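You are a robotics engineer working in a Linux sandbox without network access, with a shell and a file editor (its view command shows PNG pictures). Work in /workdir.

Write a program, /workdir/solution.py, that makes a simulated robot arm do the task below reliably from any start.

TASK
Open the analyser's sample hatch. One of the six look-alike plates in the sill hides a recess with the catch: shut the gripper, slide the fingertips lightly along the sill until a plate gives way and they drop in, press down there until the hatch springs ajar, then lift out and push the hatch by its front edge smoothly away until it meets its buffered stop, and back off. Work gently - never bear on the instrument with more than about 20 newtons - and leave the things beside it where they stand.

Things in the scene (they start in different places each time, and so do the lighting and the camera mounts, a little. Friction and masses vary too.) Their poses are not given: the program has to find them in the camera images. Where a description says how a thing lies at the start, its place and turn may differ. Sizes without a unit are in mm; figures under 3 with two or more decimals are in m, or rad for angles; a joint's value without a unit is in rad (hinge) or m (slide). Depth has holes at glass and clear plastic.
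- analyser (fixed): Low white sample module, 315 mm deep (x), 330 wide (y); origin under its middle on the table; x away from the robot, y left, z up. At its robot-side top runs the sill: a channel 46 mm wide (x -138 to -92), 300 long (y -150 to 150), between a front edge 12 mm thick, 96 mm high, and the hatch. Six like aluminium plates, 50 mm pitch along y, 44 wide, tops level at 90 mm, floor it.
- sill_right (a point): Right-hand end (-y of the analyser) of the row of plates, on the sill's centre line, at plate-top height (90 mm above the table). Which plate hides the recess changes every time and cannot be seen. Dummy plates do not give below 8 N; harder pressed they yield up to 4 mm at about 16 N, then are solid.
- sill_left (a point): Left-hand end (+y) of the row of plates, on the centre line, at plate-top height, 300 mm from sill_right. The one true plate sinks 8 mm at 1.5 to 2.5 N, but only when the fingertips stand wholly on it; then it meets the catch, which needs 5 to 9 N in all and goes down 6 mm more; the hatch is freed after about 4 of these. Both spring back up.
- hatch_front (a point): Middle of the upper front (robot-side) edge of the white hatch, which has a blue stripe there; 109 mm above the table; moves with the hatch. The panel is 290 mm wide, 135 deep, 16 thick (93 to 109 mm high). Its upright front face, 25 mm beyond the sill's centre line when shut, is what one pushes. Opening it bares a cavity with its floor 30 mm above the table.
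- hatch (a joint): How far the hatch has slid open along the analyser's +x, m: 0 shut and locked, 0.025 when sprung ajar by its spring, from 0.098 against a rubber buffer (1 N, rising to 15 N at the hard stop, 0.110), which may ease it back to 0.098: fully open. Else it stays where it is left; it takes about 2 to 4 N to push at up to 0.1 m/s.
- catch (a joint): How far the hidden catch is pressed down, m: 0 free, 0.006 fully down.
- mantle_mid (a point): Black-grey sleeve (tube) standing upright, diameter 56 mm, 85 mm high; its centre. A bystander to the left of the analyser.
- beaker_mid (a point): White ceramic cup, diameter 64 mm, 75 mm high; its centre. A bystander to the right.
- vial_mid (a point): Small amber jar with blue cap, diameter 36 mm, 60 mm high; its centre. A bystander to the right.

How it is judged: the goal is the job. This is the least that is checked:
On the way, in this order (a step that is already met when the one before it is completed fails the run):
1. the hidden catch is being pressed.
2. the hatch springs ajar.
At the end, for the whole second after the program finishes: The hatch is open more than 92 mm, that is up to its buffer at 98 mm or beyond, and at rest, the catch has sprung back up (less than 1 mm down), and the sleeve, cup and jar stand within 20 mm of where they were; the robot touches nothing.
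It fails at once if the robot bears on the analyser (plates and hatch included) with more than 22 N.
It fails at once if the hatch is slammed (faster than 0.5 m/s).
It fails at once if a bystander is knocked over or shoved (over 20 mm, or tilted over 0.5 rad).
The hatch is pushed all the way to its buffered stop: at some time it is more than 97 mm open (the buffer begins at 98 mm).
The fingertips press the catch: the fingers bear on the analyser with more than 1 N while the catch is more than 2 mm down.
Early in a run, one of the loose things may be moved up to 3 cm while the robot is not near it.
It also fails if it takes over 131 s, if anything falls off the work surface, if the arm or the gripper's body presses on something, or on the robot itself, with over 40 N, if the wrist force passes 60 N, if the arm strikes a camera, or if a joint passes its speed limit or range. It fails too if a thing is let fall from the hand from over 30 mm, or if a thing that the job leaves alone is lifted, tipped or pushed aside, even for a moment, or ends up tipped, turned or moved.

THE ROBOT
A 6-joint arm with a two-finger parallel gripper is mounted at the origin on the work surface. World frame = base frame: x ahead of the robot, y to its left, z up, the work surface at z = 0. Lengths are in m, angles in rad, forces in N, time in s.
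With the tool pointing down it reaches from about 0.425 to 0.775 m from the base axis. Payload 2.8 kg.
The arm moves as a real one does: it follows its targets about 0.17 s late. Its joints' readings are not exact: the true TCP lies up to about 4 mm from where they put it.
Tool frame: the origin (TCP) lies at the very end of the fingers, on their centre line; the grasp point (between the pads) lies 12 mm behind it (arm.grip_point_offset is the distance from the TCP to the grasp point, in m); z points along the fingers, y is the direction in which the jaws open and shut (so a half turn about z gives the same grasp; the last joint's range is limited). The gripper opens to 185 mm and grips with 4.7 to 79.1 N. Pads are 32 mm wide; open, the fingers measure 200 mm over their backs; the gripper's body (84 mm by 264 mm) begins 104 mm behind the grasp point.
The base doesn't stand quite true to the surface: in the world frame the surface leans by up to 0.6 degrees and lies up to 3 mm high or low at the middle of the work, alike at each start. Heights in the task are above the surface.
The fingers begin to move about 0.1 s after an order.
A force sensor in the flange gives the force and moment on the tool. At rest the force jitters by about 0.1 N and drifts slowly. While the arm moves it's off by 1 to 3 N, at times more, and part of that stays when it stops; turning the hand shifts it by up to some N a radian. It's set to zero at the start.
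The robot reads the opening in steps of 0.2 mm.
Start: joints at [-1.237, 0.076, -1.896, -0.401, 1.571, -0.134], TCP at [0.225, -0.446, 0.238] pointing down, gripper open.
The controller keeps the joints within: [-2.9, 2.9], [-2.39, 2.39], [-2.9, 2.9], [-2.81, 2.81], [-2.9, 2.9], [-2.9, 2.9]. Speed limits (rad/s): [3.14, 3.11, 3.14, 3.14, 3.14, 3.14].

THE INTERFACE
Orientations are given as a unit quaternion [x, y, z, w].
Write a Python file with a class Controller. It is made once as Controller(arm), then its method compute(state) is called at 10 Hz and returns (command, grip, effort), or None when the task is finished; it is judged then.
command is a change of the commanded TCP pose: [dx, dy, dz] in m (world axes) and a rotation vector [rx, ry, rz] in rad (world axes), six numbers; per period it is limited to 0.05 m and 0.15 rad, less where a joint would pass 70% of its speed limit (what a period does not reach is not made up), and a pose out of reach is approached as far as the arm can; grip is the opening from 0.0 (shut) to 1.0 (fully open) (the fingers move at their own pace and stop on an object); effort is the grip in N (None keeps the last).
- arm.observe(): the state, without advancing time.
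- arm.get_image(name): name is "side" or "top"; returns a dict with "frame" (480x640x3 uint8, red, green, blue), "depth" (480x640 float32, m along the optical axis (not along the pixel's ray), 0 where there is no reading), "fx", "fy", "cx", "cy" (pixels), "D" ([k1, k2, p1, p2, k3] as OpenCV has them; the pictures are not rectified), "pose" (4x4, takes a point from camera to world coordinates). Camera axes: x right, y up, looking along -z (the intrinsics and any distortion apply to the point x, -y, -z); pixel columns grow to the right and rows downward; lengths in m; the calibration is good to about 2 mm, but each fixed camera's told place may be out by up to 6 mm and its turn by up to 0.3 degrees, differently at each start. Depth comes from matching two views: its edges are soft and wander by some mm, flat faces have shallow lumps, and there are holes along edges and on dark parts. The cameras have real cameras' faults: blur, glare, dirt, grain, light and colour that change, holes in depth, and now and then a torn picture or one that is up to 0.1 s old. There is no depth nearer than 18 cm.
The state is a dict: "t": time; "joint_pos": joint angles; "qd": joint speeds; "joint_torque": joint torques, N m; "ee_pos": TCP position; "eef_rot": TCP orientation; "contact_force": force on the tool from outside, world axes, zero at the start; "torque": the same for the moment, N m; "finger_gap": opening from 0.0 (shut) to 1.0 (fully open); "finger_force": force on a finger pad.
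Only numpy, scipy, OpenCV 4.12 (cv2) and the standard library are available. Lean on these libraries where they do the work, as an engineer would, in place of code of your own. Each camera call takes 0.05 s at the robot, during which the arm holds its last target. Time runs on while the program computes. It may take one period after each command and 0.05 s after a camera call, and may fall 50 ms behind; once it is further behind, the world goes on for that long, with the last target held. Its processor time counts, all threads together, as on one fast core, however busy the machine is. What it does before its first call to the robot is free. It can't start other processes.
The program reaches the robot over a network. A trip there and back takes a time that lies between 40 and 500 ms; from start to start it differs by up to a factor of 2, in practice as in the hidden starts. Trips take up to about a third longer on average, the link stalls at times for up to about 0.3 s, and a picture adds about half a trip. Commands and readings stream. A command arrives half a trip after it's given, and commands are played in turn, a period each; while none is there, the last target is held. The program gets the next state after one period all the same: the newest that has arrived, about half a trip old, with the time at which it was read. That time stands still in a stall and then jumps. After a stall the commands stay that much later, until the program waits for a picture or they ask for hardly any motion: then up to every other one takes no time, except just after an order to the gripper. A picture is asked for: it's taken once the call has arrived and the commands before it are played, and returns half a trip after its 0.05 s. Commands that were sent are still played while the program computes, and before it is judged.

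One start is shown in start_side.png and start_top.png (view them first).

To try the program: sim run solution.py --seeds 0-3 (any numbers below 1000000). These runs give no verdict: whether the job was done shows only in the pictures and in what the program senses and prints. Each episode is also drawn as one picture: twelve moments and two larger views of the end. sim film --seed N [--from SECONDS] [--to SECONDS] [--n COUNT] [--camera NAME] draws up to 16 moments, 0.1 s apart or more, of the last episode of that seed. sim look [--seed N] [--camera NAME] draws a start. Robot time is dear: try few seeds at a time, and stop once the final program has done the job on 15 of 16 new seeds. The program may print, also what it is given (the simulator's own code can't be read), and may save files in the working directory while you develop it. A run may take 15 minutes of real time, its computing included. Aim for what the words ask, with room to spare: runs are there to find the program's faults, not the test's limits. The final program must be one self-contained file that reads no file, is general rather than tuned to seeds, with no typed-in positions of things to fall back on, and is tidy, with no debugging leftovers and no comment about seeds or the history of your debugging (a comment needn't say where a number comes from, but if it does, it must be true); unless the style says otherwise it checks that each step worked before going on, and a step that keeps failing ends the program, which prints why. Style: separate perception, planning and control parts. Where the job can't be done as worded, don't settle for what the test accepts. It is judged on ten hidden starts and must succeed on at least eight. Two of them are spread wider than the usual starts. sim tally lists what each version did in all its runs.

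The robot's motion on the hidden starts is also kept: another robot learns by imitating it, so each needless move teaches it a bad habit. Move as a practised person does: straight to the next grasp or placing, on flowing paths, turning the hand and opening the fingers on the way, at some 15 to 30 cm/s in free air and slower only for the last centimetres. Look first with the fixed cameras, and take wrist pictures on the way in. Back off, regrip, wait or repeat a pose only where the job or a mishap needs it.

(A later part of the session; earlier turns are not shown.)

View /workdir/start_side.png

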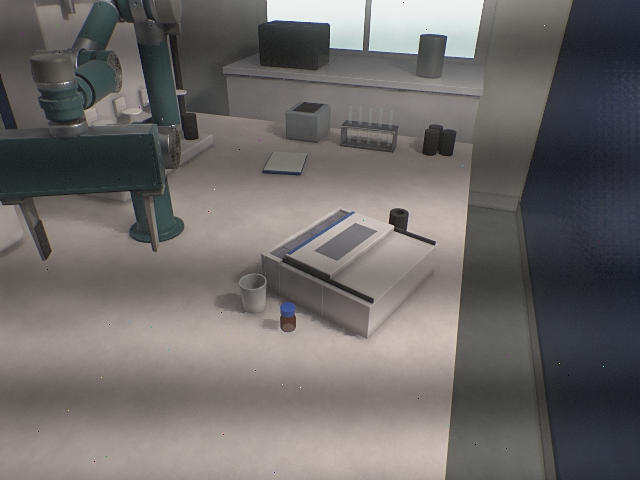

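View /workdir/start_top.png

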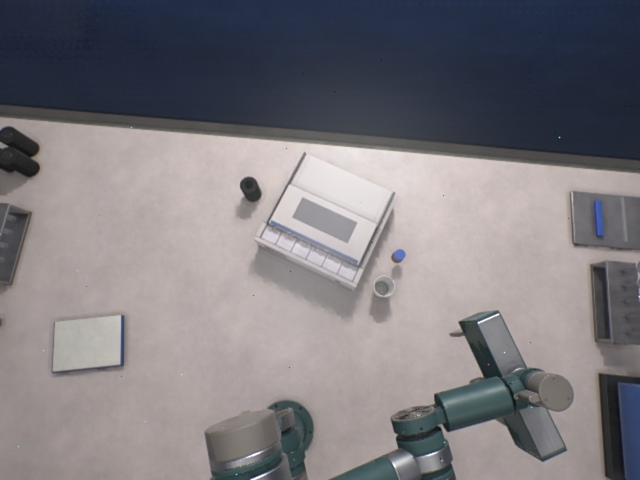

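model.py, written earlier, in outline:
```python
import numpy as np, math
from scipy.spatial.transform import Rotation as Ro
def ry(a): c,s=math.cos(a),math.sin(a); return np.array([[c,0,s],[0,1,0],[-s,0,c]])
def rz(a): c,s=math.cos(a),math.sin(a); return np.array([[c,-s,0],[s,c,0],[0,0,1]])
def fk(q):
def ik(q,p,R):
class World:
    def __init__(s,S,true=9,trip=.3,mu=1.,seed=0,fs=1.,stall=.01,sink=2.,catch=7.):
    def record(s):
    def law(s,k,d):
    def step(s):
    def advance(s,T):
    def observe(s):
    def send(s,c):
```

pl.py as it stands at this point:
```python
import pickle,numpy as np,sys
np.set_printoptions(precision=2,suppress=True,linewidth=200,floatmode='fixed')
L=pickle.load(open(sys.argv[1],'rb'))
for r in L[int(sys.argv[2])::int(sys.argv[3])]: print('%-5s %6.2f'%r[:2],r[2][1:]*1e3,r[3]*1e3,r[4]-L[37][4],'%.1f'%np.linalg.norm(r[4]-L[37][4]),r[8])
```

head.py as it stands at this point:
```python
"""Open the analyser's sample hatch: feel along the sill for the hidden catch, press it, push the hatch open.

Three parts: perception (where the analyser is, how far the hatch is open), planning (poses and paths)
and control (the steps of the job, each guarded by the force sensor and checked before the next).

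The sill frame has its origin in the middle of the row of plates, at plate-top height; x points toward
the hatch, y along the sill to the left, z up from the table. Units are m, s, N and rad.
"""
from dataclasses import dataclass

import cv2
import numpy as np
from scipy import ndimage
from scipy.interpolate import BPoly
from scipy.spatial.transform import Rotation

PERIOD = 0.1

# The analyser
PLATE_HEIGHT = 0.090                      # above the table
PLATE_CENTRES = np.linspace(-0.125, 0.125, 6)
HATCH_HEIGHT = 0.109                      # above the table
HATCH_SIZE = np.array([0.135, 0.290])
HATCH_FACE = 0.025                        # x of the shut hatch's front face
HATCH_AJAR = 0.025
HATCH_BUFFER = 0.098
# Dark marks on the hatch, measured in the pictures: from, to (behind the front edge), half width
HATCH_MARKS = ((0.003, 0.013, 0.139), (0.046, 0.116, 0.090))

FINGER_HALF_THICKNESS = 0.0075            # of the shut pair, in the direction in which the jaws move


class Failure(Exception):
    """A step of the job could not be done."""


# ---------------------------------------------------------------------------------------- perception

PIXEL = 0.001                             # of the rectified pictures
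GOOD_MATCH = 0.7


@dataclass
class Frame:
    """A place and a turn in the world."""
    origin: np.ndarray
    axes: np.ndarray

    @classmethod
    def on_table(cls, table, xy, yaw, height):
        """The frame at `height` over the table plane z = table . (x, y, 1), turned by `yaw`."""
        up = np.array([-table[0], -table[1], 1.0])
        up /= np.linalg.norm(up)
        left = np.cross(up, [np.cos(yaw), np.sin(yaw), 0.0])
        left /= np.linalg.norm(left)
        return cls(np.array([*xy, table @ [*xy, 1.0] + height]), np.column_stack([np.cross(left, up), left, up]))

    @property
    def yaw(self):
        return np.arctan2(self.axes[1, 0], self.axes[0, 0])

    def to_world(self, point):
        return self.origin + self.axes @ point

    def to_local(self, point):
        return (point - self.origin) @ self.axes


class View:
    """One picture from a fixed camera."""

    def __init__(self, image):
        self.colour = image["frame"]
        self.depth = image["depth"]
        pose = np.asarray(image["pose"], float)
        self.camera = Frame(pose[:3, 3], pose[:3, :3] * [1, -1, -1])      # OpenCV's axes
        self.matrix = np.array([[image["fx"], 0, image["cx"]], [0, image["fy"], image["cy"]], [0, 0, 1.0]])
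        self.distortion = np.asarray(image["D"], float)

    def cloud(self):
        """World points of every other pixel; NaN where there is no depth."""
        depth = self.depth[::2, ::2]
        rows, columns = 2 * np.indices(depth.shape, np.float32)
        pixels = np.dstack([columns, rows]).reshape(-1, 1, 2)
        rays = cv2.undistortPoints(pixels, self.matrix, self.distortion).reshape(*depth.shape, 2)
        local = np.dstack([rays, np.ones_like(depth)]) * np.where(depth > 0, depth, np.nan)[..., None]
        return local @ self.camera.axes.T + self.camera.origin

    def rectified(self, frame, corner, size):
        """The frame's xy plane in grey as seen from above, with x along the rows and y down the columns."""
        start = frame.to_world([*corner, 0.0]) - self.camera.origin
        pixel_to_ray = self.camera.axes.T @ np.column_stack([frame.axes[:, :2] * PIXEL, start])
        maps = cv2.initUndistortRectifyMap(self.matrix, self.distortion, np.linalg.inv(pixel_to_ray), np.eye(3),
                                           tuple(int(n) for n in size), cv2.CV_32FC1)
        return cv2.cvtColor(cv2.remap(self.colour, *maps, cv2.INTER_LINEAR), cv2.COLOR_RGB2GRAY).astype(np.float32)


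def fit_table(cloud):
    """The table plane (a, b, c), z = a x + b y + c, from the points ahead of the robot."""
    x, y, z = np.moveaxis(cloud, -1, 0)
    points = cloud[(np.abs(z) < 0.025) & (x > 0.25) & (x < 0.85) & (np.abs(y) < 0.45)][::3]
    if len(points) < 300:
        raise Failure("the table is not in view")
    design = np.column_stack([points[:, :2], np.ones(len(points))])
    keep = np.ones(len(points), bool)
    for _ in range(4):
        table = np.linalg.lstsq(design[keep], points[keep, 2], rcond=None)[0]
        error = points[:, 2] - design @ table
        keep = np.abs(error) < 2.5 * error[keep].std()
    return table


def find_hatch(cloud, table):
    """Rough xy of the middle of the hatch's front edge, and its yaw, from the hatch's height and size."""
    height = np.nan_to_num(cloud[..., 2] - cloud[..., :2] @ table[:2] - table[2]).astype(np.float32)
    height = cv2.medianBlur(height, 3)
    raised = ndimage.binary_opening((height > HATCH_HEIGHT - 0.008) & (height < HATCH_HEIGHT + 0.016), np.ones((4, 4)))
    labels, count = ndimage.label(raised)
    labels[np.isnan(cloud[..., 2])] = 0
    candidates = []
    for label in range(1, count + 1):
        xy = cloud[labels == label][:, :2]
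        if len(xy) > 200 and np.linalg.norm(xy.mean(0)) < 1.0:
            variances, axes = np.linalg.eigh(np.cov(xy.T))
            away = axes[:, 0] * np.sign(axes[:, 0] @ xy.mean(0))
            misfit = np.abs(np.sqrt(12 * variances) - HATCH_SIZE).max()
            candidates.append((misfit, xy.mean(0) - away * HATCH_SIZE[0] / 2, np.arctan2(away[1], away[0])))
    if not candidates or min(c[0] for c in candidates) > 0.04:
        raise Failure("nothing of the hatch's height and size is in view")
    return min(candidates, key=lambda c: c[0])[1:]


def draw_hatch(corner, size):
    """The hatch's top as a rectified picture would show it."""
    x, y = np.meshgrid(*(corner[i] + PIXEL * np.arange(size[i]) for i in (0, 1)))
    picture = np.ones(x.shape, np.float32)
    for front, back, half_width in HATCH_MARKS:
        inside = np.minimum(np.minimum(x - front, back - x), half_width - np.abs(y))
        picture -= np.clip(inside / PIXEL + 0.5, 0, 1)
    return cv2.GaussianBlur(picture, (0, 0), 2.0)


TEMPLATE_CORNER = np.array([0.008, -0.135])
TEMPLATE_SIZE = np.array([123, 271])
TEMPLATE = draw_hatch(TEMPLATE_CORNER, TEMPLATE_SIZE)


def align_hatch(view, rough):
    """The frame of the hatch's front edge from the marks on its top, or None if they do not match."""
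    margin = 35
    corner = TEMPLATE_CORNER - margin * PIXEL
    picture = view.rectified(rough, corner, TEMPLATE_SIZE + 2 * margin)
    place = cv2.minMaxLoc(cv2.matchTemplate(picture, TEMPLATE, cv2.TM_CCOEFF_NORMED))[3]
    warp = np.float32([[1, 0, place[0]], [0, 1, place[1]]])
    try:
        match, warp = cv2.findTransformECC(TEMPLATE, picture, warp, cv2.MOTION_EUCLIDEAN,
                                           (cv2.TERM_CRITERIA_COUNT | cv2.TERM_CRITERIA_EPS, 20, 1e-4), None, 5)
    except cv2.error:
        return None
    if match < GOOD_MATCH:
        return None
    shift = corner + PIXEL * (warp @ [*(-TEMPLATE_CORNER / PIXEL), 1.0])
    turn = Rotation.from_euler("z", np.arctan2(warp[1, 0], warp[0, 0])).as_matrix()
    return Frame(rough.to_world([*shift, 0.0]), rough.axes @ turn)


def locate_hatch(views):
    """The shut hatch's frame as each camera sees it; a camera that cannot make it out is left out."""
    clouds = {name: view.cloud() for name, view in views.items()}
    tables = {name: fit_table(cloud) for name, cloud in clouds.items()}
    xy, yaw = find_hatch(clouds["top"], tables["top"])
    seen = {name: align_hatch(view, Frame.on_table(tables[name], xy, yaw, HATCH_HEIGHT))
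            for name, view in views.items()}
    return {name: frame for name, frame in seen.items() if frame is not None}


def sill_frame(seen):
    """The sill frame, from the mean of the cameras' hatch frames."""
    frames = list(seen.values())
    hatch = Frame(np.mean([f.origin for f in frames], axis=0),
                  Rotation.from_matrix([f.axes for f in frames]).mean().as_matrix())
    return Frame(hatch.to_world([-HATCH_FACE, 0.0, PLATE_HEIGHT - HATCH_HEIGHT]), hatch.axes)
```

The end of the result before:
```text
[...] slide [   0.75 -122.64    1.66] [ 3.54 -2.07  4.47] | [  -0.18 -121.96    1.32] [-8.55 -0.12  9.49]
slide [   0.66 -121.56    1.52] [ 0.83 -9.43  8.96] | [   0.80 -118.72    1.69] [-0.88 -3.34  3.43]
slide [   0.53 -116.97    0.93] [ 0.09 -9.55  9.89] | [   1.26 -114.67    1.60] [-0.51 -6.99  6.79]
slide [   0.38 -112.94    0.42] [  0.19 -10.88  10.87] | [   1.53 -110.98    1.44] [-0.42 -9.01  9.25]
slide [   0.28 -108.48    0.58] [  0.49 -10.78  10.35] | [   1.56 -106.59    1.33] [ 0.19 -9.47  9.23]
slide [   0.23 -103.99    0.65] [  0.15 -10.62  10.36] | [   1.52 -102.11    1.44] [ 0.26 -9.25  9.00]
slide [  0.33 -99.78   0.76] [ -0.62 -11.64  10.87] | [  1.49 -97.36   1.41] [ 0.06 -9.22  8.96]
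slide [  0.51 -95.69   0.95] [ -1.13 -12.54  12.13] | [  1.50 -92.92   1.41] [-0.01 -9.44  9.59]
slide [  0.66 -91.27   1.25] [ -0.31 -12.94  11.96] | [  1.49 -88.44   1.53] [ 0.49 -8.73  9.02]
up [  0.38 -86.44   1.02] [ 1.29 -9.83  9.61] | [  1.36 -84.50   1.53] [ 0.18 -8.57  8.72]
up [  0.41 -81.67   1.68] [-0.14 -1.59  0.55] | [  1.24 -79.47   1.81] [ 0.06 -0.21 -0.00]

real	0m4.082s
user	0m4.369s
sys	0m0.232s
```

```bash
cd /workdir; cat > tail.py <<'E'


def measure_opening(view, shut):
    """How far the hatch stands from its frame `shut`, or None if it cannot be made out.

    The arm hides part of the hatch, so it is matched in strips and the clearest strip counts.
    """
    before, beyond, strip = 15, 125, 30
    corner = [TEMPLATE_CORNER[0] - before * PIXEL, -2.5 * strip * PIXEL - 0.010]
    picture = view.rectified(shut, corner, (TEMPLATE_SIZE[0] + before + beyond, 5 * strip))
    profiles = np.log(np.median(picture.reshape(5, strip, -1), axis=1) + 5.0).astype(np.float32)
    pattern = TEMPLATE[[TEMPLATE_SIZE[1] // 2]]
    edges = [ndimage.gaussian_filter1d(rows, 2.0, axis=1, order=1) for rows in (profiles, pattern)]
    _, match, _, place = cv2.minMaxLoc(cv2.matchTemplate(*edges, cv2.TM_CCOEFF_NORMED))
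    return (place[0] - before) * PIXEL if match > GOOD_MATCH else None


# ------------------------------------------------------------------------------------------ planning

SKI_TILT = 0.08                           # the leading edge of the fingertips is raised, to ride over joints
HOVER = 0.012                             # above the plates, more than the cameras' error in height
PUSH_HEIGHT = 0.008                       # above the plates
LAST_JOINT_LIMIT = 2.6


def paced(path, speed, acceleration, end_speed=0.0):
    """One point of a finely sampled path for each period, and the share of the path done by then."""
    way = np.r_[0.0, np.cumsum(np.linalg.norm(np.diff(path, axis=0), axis=1))]
    if way[-1] < 1e-5:
        return path[-1:], np.ones(1)
    pace = np.minimum(speed, np.sqrt(2 * acceleration * np.minimum(way, way[-1] - way + end_speed ** 2 / (2 * acceleration))))
    times = np.r_[0.0, np.cumsum(2 * np.diff(way) / (pace[1:] + pace[:-1] + 1e-9))]
    done = np.interp(np.linspace(0, times[-1], int(np.ceil(times[-1] / PERIOD)) + 1)[1:], times, way)
    return np.column_stack([np.interp(done, way, axis) for axis in path.T]), done / way[-1]


def bezier(*points):
    return BPoly(np.array(points, float)[:, None, :], [0, 1])(np.linspace(0, 1, 200))


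class Plan:
    """Poses and paths in the sill frame. Points are those of the heel, the fingertips' trailing edge.

    The slide begins at the end of the sill that is farther from the robot: drawn inward the fingertips
    ride lightly, while pushed outward their friction makes them dig in. `along` counts in its direction.
    """

    def __init__(self, sill, state):
        self.sill = sill
        self.base = sill.to_local(np.zeros(3))
        self.direction = 1.0 if self.base[1] > 0 else -1.0
        self.orientation = self._choose_orientation(state)
        forward = Rotation.from_euler("x", self.direction * SKI_TILT).apply([0.0, self.direction, 0.0])
        self.heel = self.orientation.inv().apply(sill.axes @ (-FINGER_WIDTH / 2 * forward))      # tool frame
        self.stands = PLATE_CENTRES - FINGER_WIDTH / 2      # `along` with the fingertips in mid-plate
        self.landing = self.stands[0] + 0.002

    def _choose_orientation(self, state):
        """Jaws across the sill, by the shorter turn that keeps the last joint within its range."""
        now = Rotation.from_quat(state["eef_rot"])
        leaning = Rotation.from_matrix(self.sill.axes) * Rotation.from_euler("x", self.direction * SKI_TILT)
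        ends = [self.sill.to_world([0.0, y, 0.0]) for y in PLATE_CENTRES[[0, -1]]]
        swings = np.array([azimuth(end) - azimuth(state["ee_pos"]) for end in ends])

        def cost(orientation):
            turn = (orientation * now.inv()).as_rotvec()[2]
            return np.abs(state["joint_pos"][5] + swings - turn).max() > LAST_JOINT_LIMIT, abs(turn)

        return min((leaning * Rotation.from_euler("xz", [np.pi, yaw]) for yaw in (np.pi / 2, -np.pi / 2)), key=cost)

    def along(self, point):
        return self.direction * point[1]

    def on_sill(self, along, height):
        """A point of the track along the sill.

        Around its nearest approach to the base the track is bent into a shallow V, so that the shoulder
        and elbow reverse briskly: while they are nearly still, their stiction holds the fingertips.
        """
        slope, distance = 0.15, -self.base[0]
        within = max(0.0, slope * distance - abs(along - self.along(self.base)))
        return np.array([0.002 - within ** 2 / (2 * distance), self.direction * along, height])

    def approach(self, start):
        """A swing about the base from `start` that comes down over the first plate."""
        ends = [self.sill.to_world(point) for point in (start, self.on_sill(self.landing, HOVER))]
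        first, last = (np.array([np.hypot(*p[:2]), azimuth(p), p[2]]) for p in ends)
        radius, angle, z = bezier(first, last + [0, 0, 0.12], last + [0, 0, 0.05], last).T
        return self.sill.to_local(np.column_stack([radius * np.cos(angle), radius * np.sin(angle), z]))

    def hop(self, start, along, surface):
        """Up, along the sill and down to just over the plate at `along`."""
        end = self.on_sill(along, surface + 0.002)
        clear = [*start[:2], surface + 0.002]
        return np.vstack([bezier(start, clear), bezier(clear, clear + 0.01 * UP, end + 0.01 * UP, end)])

    def push(self, start, surface):
        """Out of the recess and on against the hatch, clear of its side rails, to just short of the buffer."""
        height, y = surface + PUSH_HEIGHT, np.clip(start[1], -0.09, 0.09)
        clear = [*start[:2], surface]
        touch = [HATCH_FACE + HATCH_AJAR - FINGER_HALF_THICKNESS - 0.008, y, height]
        end = [HATCH_FACE + HATCH_BUFFER - FINGER_HALF_THICKNESS - 0.004, y, height]
        bend = bezier(clear, [*start[:2], height + 0.004], [0.012, y, height], touch)
        return np.vstack([bezier(start, clear), bend, bezier(touch, end)])

    @staticmethod
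    def retreat(start):
        """Straight back off the hatch's face, then up."""
        return bezier(start, start + [-0.03, 0, 0], start + [-0.04, 0, 0.01], start + [-0.05, 0, 0.07])


def azimuth(point):
    return np.arctan2(point[1], point[0])


# ------------------------------------------------------------------------------------------- control

GRIP_FORCE = 30.0
START_SAG = 0.0008                        # the arm starts this far below its commanded pose
FIRM = 3.6                                # more than the true plate alone can carry
SLIDE_SPEED = 0.018


class Hand:
    """The heel's target, place and load in the sill frame; makes the commands that move it."""

    def __init__(self, plan, state):
        self.plan = plan
        self.bias = np.zeros(3)
        self.tcp = state["ee_pos"] + START_SAG * UP
        self.orientation = Rotation.from_quat(state["eef_rot"])
        self.target = self._heel(self.tcp, self.orientation)
        self.update(state)

    def _heel(self, tcp, orientation):
        return self.plan.sill.to_local(tcp + orientation.apply(self.plan.heel))

    def update(self, state):
        self.time = state["t"]
        self.place = self._heel(state["ee_pos"], Rotation.from_quat(state["eef_rot"]))
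        self.reading = state["contact_force"] @ self.plan.sill.axes

    @property
    def force(self):
        return self.reading - self.bias

    def move(self, target, orientation=None):
        orientation = self.orientation if orientation is None else orientation
        tcp = self.plan.sill.to_world(target) - orientation.apply(self.plan.heel)
        command = np.r_[tcp - self.tcp, (orientation * self.orientation.inv()).as_rotvec()]
        self.target, self.tcp, self.orientation = np.array(target, float), tcp, orientation
        return command

    def follow(self, path, speed, acceleration, end_speed=0.0):
        for point in paced(path, speed, acceleration, end_speed)[0]:
            yield self.move(point)

    def lower(self, speed, floor):
        """One period's step down, not below `floor`."""
        height = self.target[2]
        return self.move([*self.target[:2], min(height, max(height - speed * PERIOD, floor))])

    def safe_floor(self):
        """The lowest target that a dummy plate can take up, however late the readings are."""
        return self.place[2] - np.clip((13.5 - self.force[2]) / 2000.0, 0.0, 0.003)


class Controller:
    """Runs the steps of the job. Each step is a generator that yields one command per period."""

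    def __init__(self, arm):
        self.arm = arm
        self.steps = None
        self.shut = self.plan = self.hand = None
        self.surface = None               # height of the plate tops as felt
        self.dummies = set()              # plates that have carried the fingertips

    def compute(self, state):
        try:
            if self.steps is None:
                self.look(state)
                self.steps = self.job()
            self.hand.update(state)
            return next(self.steps), 0.0, GRIP_FORCE
        except Failure as failure:
            print(f"Stopped: {failure}.")
        except StopIteration:
            pass
        return None

    def job(self):
        try:
            yield from self.approach()
            yield from self.release_hatch()
            yield from self.open_hatch()
        except Failure:
            start = self.hand.target
            yield from self.hand.follow(bezier(start, start + 0.06 * UP), 0.1, 0.3)
            raise

    def look(self, state):
        """Find the analyser; look again if a camera misses it or the two disagree."""
        problem = None
        for attempts_left in (2, 1, 0):
            try:
                seen = locate_hatch({name: View(self.arm.get_image(name)) for name in ("top", "side")})
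            except Failure as failure:
                problem = failure
                continue
            if len(seen) == 2 and agree(*seen.values()) or (len(seen) == 1 and not attempts_left):
                self.shut = seen
                self.plan = Plan(sill_frame(seen), state)
                self.hand = Hand(self.plan, state)
                return
            problem = "the cameras do not agree on the hatch"
        raise Failure(f"the analyser was not found ({problem})")

    def opening(self):
        """The hatch's opening from the first camera that can make it out."""
        for name in sorted(self.shut) * 2:
            opening = measure_opening(View(self.arm.get_image(name)), self.shut[name])
            if opening is not None:
                return opening
        return None

    def approach(self):
        hand = self.hand
        turn = Slerp([0, 1], Rotation.concatenate([hand.orientation, self.plan.orientation]))
        for point, done in zip(*paced(self.plan.approach(hand.target), 0.28, 0.45, 0.005)):
            share = min(done / 0.9, 1.0)
            yield hand.move(point, turn(share * share * (3 - 2 * share)))

    def release_hatch(self):
        """Find the true plate and press its catch; if the slide misses it, try the plates one by one."""
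        plan, hand = self.plan, self.hand
        found = (yield from self.touch_down()) or (yield from self.slide())
        if found and (yield from self.press()):
            return
        print("The slide did not free the hatch; trying the plates one by one.")
        for shift in (0.0, 0.008):
            for plate in sorted(range(len(plan.stands)), key=lambda n: (n in self.dummies, -n)):
                along = plan.stands[plate] - np.sign(PLATE_CENTRES[plate]) * shift
                yield from hand.follow(plan.hop(hand.target, along, self.surface), 0.12, 0.3, 0.005)
                yield from self.arrive()
                if (yield from self.press()):
                    return
        raise Failure("no plate freed the hatch")

    def arrive(self):
        """Wait until the readings show the heel at its target, seen from above."""
        for _ in range(15):
            if np.linalg.norm((self.hand.place - self.hand.target)[:2]) < 0.004:
                return
            yield self.hand.move(self.hand.target)

    def touch_down(self):
        """Feel down for the first plate and learn the plates' height. True if that plate gave way."""
        hand = self.hand
        heights, readings = [], []
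        for _ in range(200):
            if hand.place[2] < HOVER + 0.002:
                heights.append(hand.place[2])
                readings.append(hand.reading)
            if readings:
                hand.bias = np.median(readings[:8], axis=0)
            if hand.force[2] > FIRM:
                break
            if hand.place[2] < -HOVER - PLATE_TRAVEL - 0.004:
                raise Failure("the sill is not where it was seen")
            yield hand.lower(0.005, min(hand.safe_floor(), HOVER) - 0.0)
        else:
            raise Failure("the arm does not come down to the sill")
        stop = np.mean(heights[-2:])
        rise, loads = np.array(heights) - stop, np.array(readings)[:, 2]
        on_plate, in_air = (rise > 0.001) & (rise < PLATE_TRAVEL - 0.002), rise > PLATE_TRAVEL + 0.001
        gave_way = on_plate.any() and in_air.any() and np.median(loads[on_plate]) - np.median(loads[in_air]) > 0.8
        self.surface = stop + PLATE_TRAVEL * gave_way
        if not gave_way:
            self.dummies.add(0)
            hand.bias = np.median(readings[-12:], axis=0)
        return gave_way

    def slide(self):
        """Slide lightly along the sill. True, with the fingertips in mid-plate, once a plate gives way."""
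        plan, hand = self.plan, self.hand
        along, speed, depth = plan.along(hand.target), 0.0, -P['hop']
        for _ in range(P['hopn']):
            yield hand.move(plan.on_sill(along, self.surface - depth))
        last_firm, first_sunk, lingered = along, None, 0
        while lingered < 12:
            load, here = hand.force[2], plan.along(hand.place)
            sunk = self.surface - hand.place[2]
            plate = int(np.clip((here - PLATE_CENTRES[0]) / PLATE_PITCH + 0.5, 0, 5))
            if sunk > 0.00025 and load < FIRM:
                first_sunk = here if first_sunk is None else first_sunk
            else:
                first_sunk = None
            if sunk > P['drop'] and load < FIRM and here > plan.landing + 0.02:
                edge = np.clip(PLATE_CENTRES[plate] - PLATE_PITCH / 2, last_firm, first_sunk)
                stand = plan.on_sill(edge + (PLATE_PITCH - FINGER_WIDTH) / 2, hand.target[2])
                yield from hand.follow(bezier(hand.target, stand), 0.04, 0.15)
                return True
            if 2.6 < load < 7.5:
                self.surface -= np.clip(sunk, -0.0001, 0.00002)
            if load > FIRM:
                last_firm = here
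                if abs(here - PLATE_CENTRES[plate]) < 0.012:
                    self.dummies.add(plate)

            if load > 7.5 and here > plan.landing + 0.008:
                depth -= P['bail'] * PERIOD
            elif depth < P['d0'] and (load < 2.5 or here < plan.landing + 0.008):
                depth += P['glide'] * speed * PERIOD
            else:
                depth += P['g'] * (P['F'] - load) * PERIOD
            depth = np.clip(depth, -P['hop'], P['dmax'])
            end = plan.stands[-1] + 0.008
            speed = min(speed + 0.006, SLIDE_SPEED, max(0.005, 1.5 * (plan.stands[-1] - along)))
            along = min(along + speed * PERIOD, end)
            lingered += along == end
            if np.linalg.norm(hand.force) > 17.0:
                return False
            yield hand.move(plan.on_sill(along, self.surface - depth))
        return False

    def press(self):
        """Press down where the fingertips stand. True if the hatch is then seen ajar."""
        hand = self.hand
        catch, floor = None, np.inf
        for _ in range(80):
            height, load = hand.place[2], hand.force[2]
            if load <= FIRM:
                catch = None
            elif catch is None:
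                catch = height
            if height < self.surface - 0.003 and load <= FIRM or height < self.surface - 0.006:
                floor = self.surface - PLATE_TRAVEL - CATCH_TRAVEL
            if load > 11.5 or catch is not None and catch - height > 0.0048:
                break
            bottom = -np.inf if catch is None else catch - CATCH_TRAVEL - 0.001
            yield hand.lower(0.012, max(min(floor, hand.safe_floor()), bottom))
        if hand.place[2] > self.surface - PLATE_TRAVEL:
            return False
        opening = self.opening()
        return opening is None or opening > HATCH_AJAR / 2

    def open_hatch(self):
        """Push the hatch into its buffer and back off; push again if it is then not seen open."""
        plan, hand = self.plan, self.hand
        for _ in range(2):
            path = plan.push(hand.target, self.surface)
            for point in paced(path, 0.07, 0.15, 0.008)[0]:
                if -hand.force[0] > 12.0 and hand.place[2] > self.surface:
                    break
                yield hand.move(point)
            for _ in range(60):
                if -hand.force[0] > 7.0 and hand.place[0] > path[-1, 0] - 0.010 or hand.target[0] > path[-1, 0] + 0.024:
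                    break
                ahead = min(hand.target[0] + 0.008 * PERIOD, max(hand.place[0], path[-1, 0] - 0.004) + 0.007)
                yield hand.move([max(ahead, hand.target[0]), *hand.target[1:]])
            yield from hand.follow(plan.retreat(hand.target), 0.15, 0.3)
            opening = self.opening()
            if opening is None or opening > HATCH_BUFFER - 0.003:
                return
        raise Failure("the hatch does not stay open")

P=dict(hop=.003,hopn=3,drop=.0005,bail=.002,d0=.0006,glide=.14,g=1e-4,F=4.5,dmax=.0012)
E
python3 - <<'E'
s=open('head.py').read()
s=s.replace("import Rotation","import Rotation, Slerp").replace("PERIOD = 0.1\n","PERIOD = 0.1\nUP = np.array([0.0, 0.0, 1.0])\n")
s=s.replace("PLATE_CENTRES = np.linspace(-0.125, 0.125, 6)\n","PLATE_PITCH = 0.050\nPLATE_CENTRES = PLATE_PITCH * (np.arange(6) - 2.5)\nPLATE_TRAVEL = 0.008                      # of the true plate, until it meets the catch\nCATCH_TRAVEL = 0.006\n")
s=s.replace("FINGER_HALF_THICKNESS =","FINGER_WIDTH = 0.032\nFINGER_HALF_THICKNESS =")
s=s.replace("def sill_frame(",'''def agree(one, other):
    """Whether two cameras' frames differ by no more than the errors of their mounts explain."""
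    return np.linalg.norm(one.origin - other.origin) < 0.030 and abs(one.yaw - other.yaw) < 0.02


def sill_frame(''')
open('head.py','w').write(s)
E
cat head.py tail.py > solution.py
cat > off.py <<'E'
import os; os.environ['OMP_NUM_THREADS']='1'; os.environ['OPENBLAS_NUM_THREADS']='1'
import sys, numpy as np, importlib, cv2, json, io, contextlib
import solution as so
from model import *
def run(a):
    seed,par=a
    if hasattr(so,'P'): so.P.update(par)
    r=np.random.default_rng(seed)
    S=so.Frame.on_table(np.array([-.0065,-.006,.004]),[r.uniform(.44,.6),r.uniform(-.17,.2)],r.uniform(-.4,.4),.09)
    err=r.normal(0,1,3)*[.0038,.0038,.0034]*par.get('err',1)
    E=so.Frame(S.to_world(err),S.axes@Ro.from_rotvec(r.normal(0,.002,3)).as_matrix())
    W=World(S,true=par.get('true',r.integers(6)),trip=r.uniform(.15,.5),mu=r.uniform(.7,1.25),seed=seed,fs=r.uniform(.85,1.1),sink=r.uniform(1.5,2.5),catch=r.uniform(5,8.2))
    C=so.Controller(W); marks={}
    def look(st):
        W.get_image(0);W.get_image(0); C.plan=so.Plan(E,st); C.hand=so.Hand(C.plan,st)
        if par.get('last'): W.true=5 if C.plan.direction>0 else 0
    C.look=look; C.opening=lambda: W.get_image(0)
    out=io.StringIO()
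    with contextlib.redirect_stdout(out):
      while W.t<130:
        c=C.compute(W.observe())
        if c is None: break
        g=C.steps
        while g.gi_yieldfrom is not None:
            g=g.gi_yieldfrom; marks.setdefault(g.__name__,W.t)
        W.send(c[0])
    W.advance(1); tr=np.array(W.tr)
    m=(tr[:,0]>marks.get('slide',0)+3.2)&(tr[:,0]<marks.get('press',0)-.8); N=tr[m,6] if m.any() else np.array([4.])
    d=C.plan.direction
    return dict(seed=seed,ok=bool(W.maxh>.098 and W.peak<22),peak=W.peak,t=W.t,k=W.true if d>0 else 5-W.true,Nmax=N.max(),lost=(N<1).mean(),heavy=(N>8).mean(),maxh=W.maxh,out=out.getvalue(),y0=C.plan.along(C.plan.base),trip=W.trip,mu=W.mu,err=err*[1,d,1],tr=tr,d=d,marks=marks)
def plot(R,f='o.png'):
    ims=[]
    for r in R:
        im=np.full((200,600,3),255,np.uint8); tr=r['tr']
        X=lambda t:(t*600/max(30,tr[-1,0])).astype(int)
        for v in (0,3,8,15): cv2.line(im,(0,190-v*9),(600,190-v*9),(210,210,210))
        zz=tr[:,3]-(.00256 if r['d']<0 else 0)*1
        for y,c in ((190-9*tr[:,6],(0,0,255)),(190-9*np.linalg.norm(tr[:,4:7],axis=1),(150,150,255)),(55-10e3*zz.clip(-.014,.01),(255,0,0)),(100-600*tr[:,2]*r['d'],(0,150,0))):
            cv2.polylines(im,[np.c_[X(tr[:,0]),y].astype(np.int32)],False,c)
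        cv2.putText(im,'%d k%d y0 %.0f trip %.2f mu %.2f'%(r['seed'],r['k'],r['y0']*1e3,r['trip'],r['mu']),(5,12),0,.45,(0,0,0)); ims.append(im)
    cv2.imwrite(f,np.vstack([np.hstack(ims[i:i+3]) for i in range(0,len(ims)//3*3,3)]))
if __name__=='__main__':
    from multiprocessing import Pool
    a,b=map(int,sys.argv[1].split('-')); np.set_printoptions(precision=1,suppress=True)
    for ps in sys.argv[2:] or ['']:
        par=eval('dict(%s)'%ps)
        with Pool(4) as p: R=p.map(run,[(s,par) for s in range(a,b)])
        for r in R:
            if not r['ok'] or r['out'] or r['peak']>19 or len(sys.argv)<=3 and b-a<=24: print(r['seed'],r['ok'],'peak %.1f t %.1f k %d Nmax %.1f lost %.2f heavy %.2f maxh %.0f y0 %.0f'%(r['peak'],r['t'],r['k'],r['Nmax'],r['lost'],r['heavy'],r['maxh']*1e3,r['y0']*1e3),r['err']*1e3,r['out'].strip())
        print(ps,'ok',sum(r['ok'] for r in R),'/',len(R),'fallback',sum(bool(r['out']) for r in R),{k:round(float(np.mean([r[k] for r in R])),3) for k in('peak','t','Nmax','lost','heavy')},flush=True)
    plot(R[:18])
E
time python3 off.py 0-18 last=1
```

View /workdir/o.png

```text
0 True peak 18.1 t 36.1 k 5 Nmax 5.5 lost 0.00 heavy 0.00 maxh 104 y0 127 [0.4 2.  1.2] 
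1 False peak 27.9 t 37.0 k 5 Nmax 5.2 lost 0.00 heavy 0.00 maxh 104 y0 323 [-5.  -3.4  1.5] 
2 True peak 21.8 t 34.9 k 5 Nmax 5.3 lost 0.00 heavy 0.00 maxh 104 y0 171 [-9.3  6.8  3.9] 
3 False peak 22.5 t 33.6 k 5 Nmax 5.3 lost 0.00 heavy 0.00 maxh 104 y0 190 [-2.2 -1.7 -0.7] 
4 True peak 16.5 t 36.3 k 5 Nmax 5.1 lost 0.00 heavy 0.00 maxh 104 y0 207 [ 2.5 -6.2 -0. ] 
5 True peak 20.6 t 34.8 k 5 Nmax 5.3 lost 0.00 heavy 0.00 maxh 104 y0 125 [ 1.6 -4.3  0.4] 
6 False peak 22.1 t 33.3 k 5 Nmax 5.6 lost 0.00 heavy 0.00 maxh 103 y0 15 [-0.5 -3.9  4.6] 
7 True peak 20.7 t 32.9 k 5 Nmax 5.2 lost 0.00 heavy 0.00 maxh 103 y0 38 [-3.4  1.7 -3.4] 
8 False peak 22.1 t 32.0 k 5 Nmax 5.4 lost 0.00 heavy 0.00 maxh 103 y0 254 [-1.3  8.8 -0.6] 
9 True peak 13.7 t 30.4 k 5 Nmax 5.1 lost 0.00 heavy 0.00 maxh 103 y0 107 [ 2.5  4.3 -1.5] 
10 False peak 24.1 t 36.3 k 5 Nmax 5.1 lost 0.00 heavy 0.00 maxh 104 y0 246 [ 1.  -0.9  0.4] 
11 False peak 30.0 t 30.8 k 5 Nmax 9.6 lost 0.09 heavy 0.13 maxh 102 y0 25 [-1.9 -1.1 -1.8] 
12 False peak 27.3 t 31.9 k 5 Nmax 5.4 lost 0.00 heavy 0.00 maxh 102 y0 298 [ 2.8 -6.2 -4.1] 
13 True peak 14.2 t 34.4 k 5 Nmax 6.8 lost 0.00 heavy 0.00 maxh 103 y0 5 [ 0.3 -5.   1.3] 
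14 False peak 23.0 t 37.1 k 5 Nmax 5.3 lost 0.00 heavy 0.00 maxh 103 y0 131 [-11.1  -1.3   4.2] 
15 False peak 26.0 t 36.9 k 5 Nmax 5.4 lost 0.00 heavy 0.00 maxh 103 y0 202 [-3.6 -1.5 -1.8] 
16 True peak 17.2 t 32.7 k 5 Nmax 5.3 lost 0.00 heavy 0.00 maxh 104 y0 167 [ 3.9 -6.9 -1.3] 
17 True peak 16.3 t 35.0 k 5 Nmax 5.1 lost 0.00 heavy 0.00 maxh 104 y0 145 [-4.8 -7.2  0.1] 
last=1 ok 9 / 18 fallback 0 {'peak': 21.331, 't': 34.251, 'Nmax': 5.605, 'lost': 0.005, 'heavy': 0.007}

real	0m17.213s
user	0m49.661s
sys	0m0.872s
```

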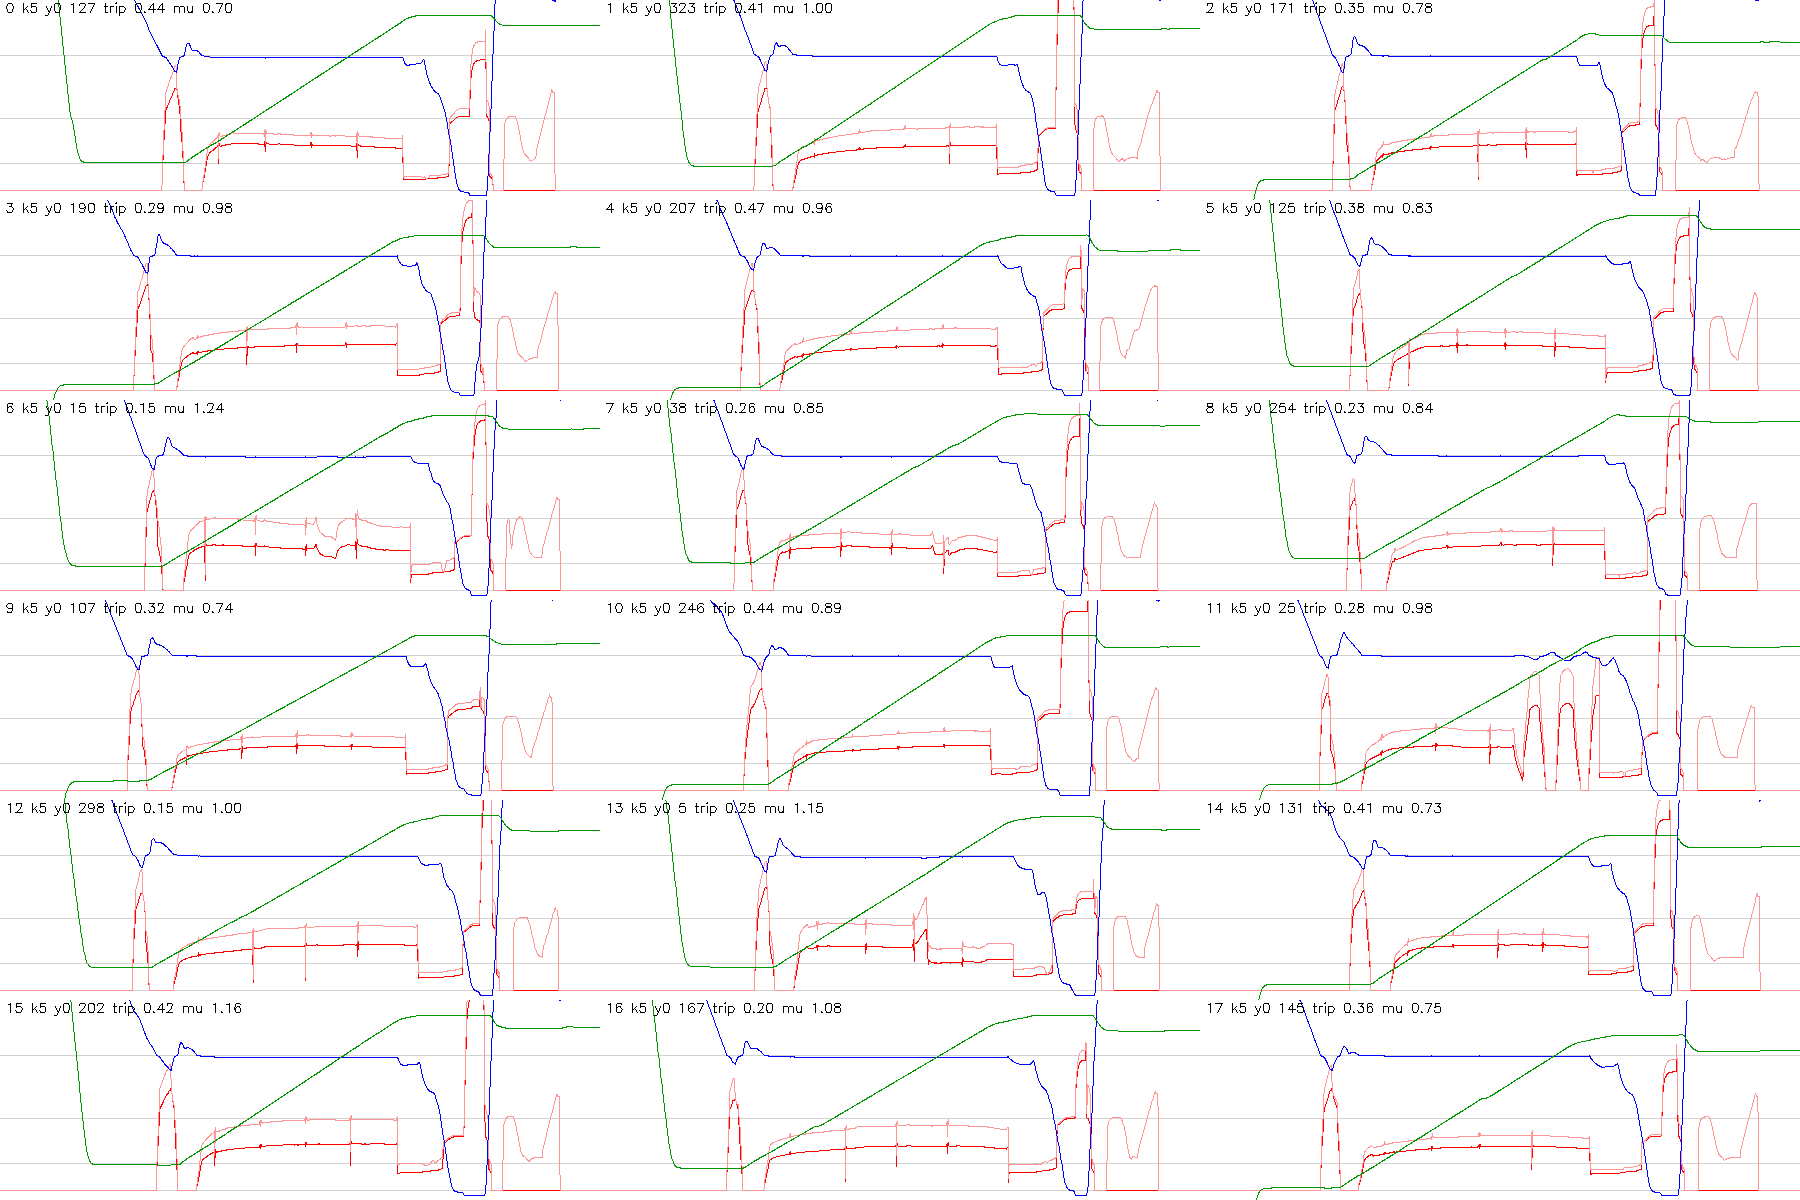

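```bash
cd /workdir; python3 - <<'E'
s=open('tail.py').read()
i=s.index('    def press(self):'); j=s.index('    def open_hatch')
s=s[:i]+'''    def press(self):
        """Press down where the fingertips stand, short of the catch's end stop. True if the hatch is then ajar."""
        hand = self.hand
        catch, unloaded = self.surface - PLATE_TRAVEL, np.inf
        met = in_recess = False
        for _ in range(80):
            height, load = hand.place[2], hand.force[2]
            if load <= FIRM:
                met, unloaded = False, height
            elif not met:
                met, catch = True, np.clip(self.surface - PLATE_TRAVEL, height, unloaded)
            in_recess |= height < self.surface - (0.005 if met else 0.0032)
            if load > 11.5 or met and catch - height > 0.0046:
                break
            bottom = catch - CATCH_TRAVEL + 0.0008
            if not in_recess or not met and height < catch:
                yield hand.lower(0.012, hand.safe_floor())
            elif hand.target[2] > bottom:
                yield hand.lower(0.015, bottom)
            else:
                yield hand.lower(0.0006, hand.safe_floor())
        if not in_recess:
            return False
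        opening = self.opening()
        return opening is None or opening > HATCH_AJAR / 2

'''+s[j:]
open('tail.py','w').write(s)
E
cat head.py tail.py > solution.py; python3 off.py 0-24
cat > logw.py <<'E'

import pickle as _pk
_Base=Controller
class _Arm:
    def __init__(s,a): s.a=a; s.ims=[]
    def get_image(s,n): im=s.a.get_image(n); s.ims.append((n,im)); return im
class Controller(_Base):
    def __init__(s,arm): super().__init__(_Arm(arm)); s.log=[]
    def opening(s):
        o=super().opening(); print('opening',o,'pictures so far',len(s.arm.ims)); return o
    def compute(s,st):
        c=super().compute(st); tag=''
        g=s.steps
        while g is not None and g.gi_yieldfrom is not None:
            g=g.gi_yieldfrom; tag=g.__name__ if g.__name__!='follow' else tag+'*'
        if s.hand: s.log.append((tag,st['t'],s.hand.target.copy(),s.hand.place.copy(),s.hand.force.copy(),s.surface,st['joint_pos'],st['joint_torque'],st['torque']@s.plan.sill.axes))
        if c is None:
            n='data/run_%d_%d.pkl'%tuple(s.plan.sill.origin[:2]*1e3); print(n,'dir',s.plan.direction,'y0 %.0f surface %.1f'%(1e3*s.plan.along(s.plan.base),1e3*s.surface),s.dummies)
            _pk.dump(dict(log=s.log,ims=s.arm.ims,d=s.plan.direction),open(n,'wb'))
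        return c
E
cat > pl.py <<'E'
import pickle,numpy as np,sys,cv2
np.set_printoptions(precision=2,suppress=True,linewidth=200,floatmode='fixed')
if sys.argv[1]=='t':
    L=pickle.load(open(sys.argv[2],'rb'))['log']
    for r in L:
        if float(sys.argv[3])<=r[1]<=float(sys.argv[4]): print('%-10s %6.2f'%r[:2],r[2]*1e3,r[3]*1e3,r[4],'%.2f'%(1e3*(r[5] or 0)))
else:
    ims=[]
    for f in sys.argv[1:]:
        D=pickle.load(open(f,'rb')); L=D['log']; im=np.full((300,900,3),255,np.uint8)
        t=np.array([r[1] for r in L]); c,p,F=(np.array([r[k] for r in L]) for k in (2,3,4)); zs=[r[5] for r in L if r[5] is not None][0]
        X=t*900/max(36,t[-1])
        for v in (0,3,8,15,20): cv2.line(im,(0,290-v*12),(900,290-v*12),(210,210,210))
        for v in range(0,40,5): cv2.putText(im,str(v),(int(v*900/max(36,t[-1])),299),0,.35,(0,0,0))
        for y,col in ((290-12*F[:,2],(0,0,255)),(290-12*np.linalg.norm(F,axis=1),(150,150,255)),(80-15e3*(c[:,2]-zs).clip(-.016,.01),(255,200,100)),(80-15e3*(p[:,2]-zs).clip(-.016,.01),(255,0,0)),(150-900*p[:,1]*D['d'],(0,150,0))):
            cv2.polylines(im,[np.c_[X,y].astype(np.int32)],False,col)
        cv2.putText(im,f,(5,12),0,.45,(0,0,0)); ims.append(im)
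    if len(ims)%2: ims.append(im*0+255)
    cv2.imwrite('o.png',np.vstack([np.hstack(ims[i:i+2]) for i in range(0,len(ims),2)]))
E
cat solution.py logw.py > dev.py; sim run dev.py --seeds 0-1; python3 pl.py data/run_*
```

View /workdir/o.png

```text
0 True peak 13.8 t 31.7 k 2 Nmax 5.4 lost 0.00 heavy 0.00 maxh 104 y0 127 [0.4 2.  1.2] 
1 True peak 14.3 t 36.8 k 5 Nmax 5.2 lost 0.00 heavy 0.00 maxh 104 y0 323 [-5.  -3.4  1.5] 
2 False peak 158.5 t 21.8 k 1 Nmax 1.7 lost 0.00 heavy 0.00 maxh 103 y0 171 [-9.3  6.8  3.9] 
3 True peak 10.0 t 18.9 k 0 Nmax 2.0 lost 0.72 heavy 0.00 maxh 103 y0 190 [-2.2 -1.7 -0.7] 
4 True peak 15.0 t 70.6 k 1 Nmax 3.9 lost 0.00 heavy 0.00 maxh 104 y0 207 [ 2.5 -6.2 -0. ] The slide did not free the hatch; trying the plates one by one.
5 True peak 13.3 t 34.9 k 5 Nmax 5.3 lost 0.00 heavy 0.00 maxh 104 y0 125 [ 1.6 -4.3  0.4] 
6 True peak 9.3 t 17.5 k 0 Nmax 2.0 lost 0.84 heavy 0.00 maxh 101 y0 15 [-0.5 -3.9  4.6] 
7 True peak 13.6 t 32.9 k 5 Nmax 5.2 lost 0.00 heavy 0.00 maxh 103 y0 38 [-3.4  1.7 -3.4] 
8 True peak 12.4 t 24.3 k 2 Nmax 4.7 lost 0.00 heavy 0.00 maxh 104 y0 254 [-1.3  8.8 -0.6] 
9 True peak 13.7 t 28.1 k 4 Nmax 5.1 lost 0.00 heavy 0.00 maxh 104 y0 107 [ 2.5  4.3 -1.5] 
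10 True peak 14.2 t 33.5 k 3 Nmax 4.9 lost 0.00 heavy 0.00 maxh 104 y0 246 [ 1.  -0.9  0.4] 
11 True peak 14.8 t 30.6 k 5 Nmax 9.6 lost 0.09 heavy 0.13 maxh 102 y0 25 [-1.9 -1.1 -1.8] 
12 True peak 13.4 t 30.3 k 4 Nmax 5.2 lost 0.00 heavy 0.00 maxh 102 y0 298 [ 2.8 -6.2 -4.1] 
13 True peak 14.2 t 35.8 k 5 Nmax 6.8 lost 0.00 heavy 0.00 maxh 104 y0 5 [ 0.3 -5.   1.3] 
14 True peak 13.5 t 37.5 k 4 Nmax 5.2 lost 0.00 heavy 0.00 maxh 104 y0 131 [-11.1  -1.3   4.2] 
15 True peak 13.9 t 36.2 k 4 Nmax 5.3 lost 0.00 heavy 0.00 maxh 104 y0 202 [-3.6 -1.5 -1.8] 
16 True peak 12.4 t 19.7 k 1 Nmax 4.0 lost 0.00 heavy 0.00 maxh 102 y0 167 [ 3.9 -6.9 -1.3] 
17 True peak 13.8 t 28.3 k 3 Nmax 4.8 lost 0.00 heavy 0.00 maxh 103 y0 145 [-4.8 -7.2  0.1] 
18 True peak 12.9 t 27.9 k 3 Nmax 4.9 lost 0.00 heavy 0.00 maxh 103 y0 187 [-4.2 -7.7  3.1] 
19 True peak 14.3 t 32.8 k 3 Nmax 5.2 lost 0.00 heavy 0.00 maxh 104 y0 262 [-2.3 -2.6 -4.9] 
20 True peak 10.6 t 20.7 k 0 Nmax 1.5 lost 0.75 heavy 0.00 maxh 103 y0 147 [ 1.2 -1.6 -1.7] 
21 True peak 14.2 t 32.6 k 5 Nmax 6.6 lost 0.00 heavy 0.00 maxh 104 y0 41 [ 6.4 -0.2 -2.7] 
22 True peak 14.3 t 32.9 k 4 Nmax 5.3 lost 0.00 heavy 0.00 maxh 104 y0 75 [-2.4 -5.5 -5.4] 
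23 True peak 14.4 t 24.2 k 1 Nmax 4.0 lost 0.00 heavy 0.00 maxh 103 y0 226 [-8.8 -1.6 -7.2] 
 ok 23 / 24 fallback 1 {'peak': 19.364, 't': 30.859, 'Nmax': 4.744, 'lost': 0.1, 'heavy': 0.005}
seed 0: ran (16.84 s)
  peaks (forces smoothed over 0.04 s; joint_speed as a share of its limit): {'wrist_N': 11.93, 'joint_speed': 0.32}
  printed:
    opening 0.024 pictures so far 3
    opening 0.097 pictures so far 4
    data/run_516_-56.pkl dir -1.0 y0 40 surface 0.1 set()
seed 1: ran (30.86 s)
  peaks (forces smoothed over 0.04 s; joint_speed as a share of its limit): {'wrist_N': 14.43, 'joint_speed': 0.24}
  printed:
    opening 0.024 pictures so far 3
    opening 0.096 pictures so far 4
    data/run_575_93.pkl dir -1.0 y0 86 surface -1.6 {0, 1, 2, 3}
seed 0 drawn, picture: /workdir/pics/film_21_0.png
seed 1 drawn, picture: /workdir/pics/film_21_1.png
2 run
```

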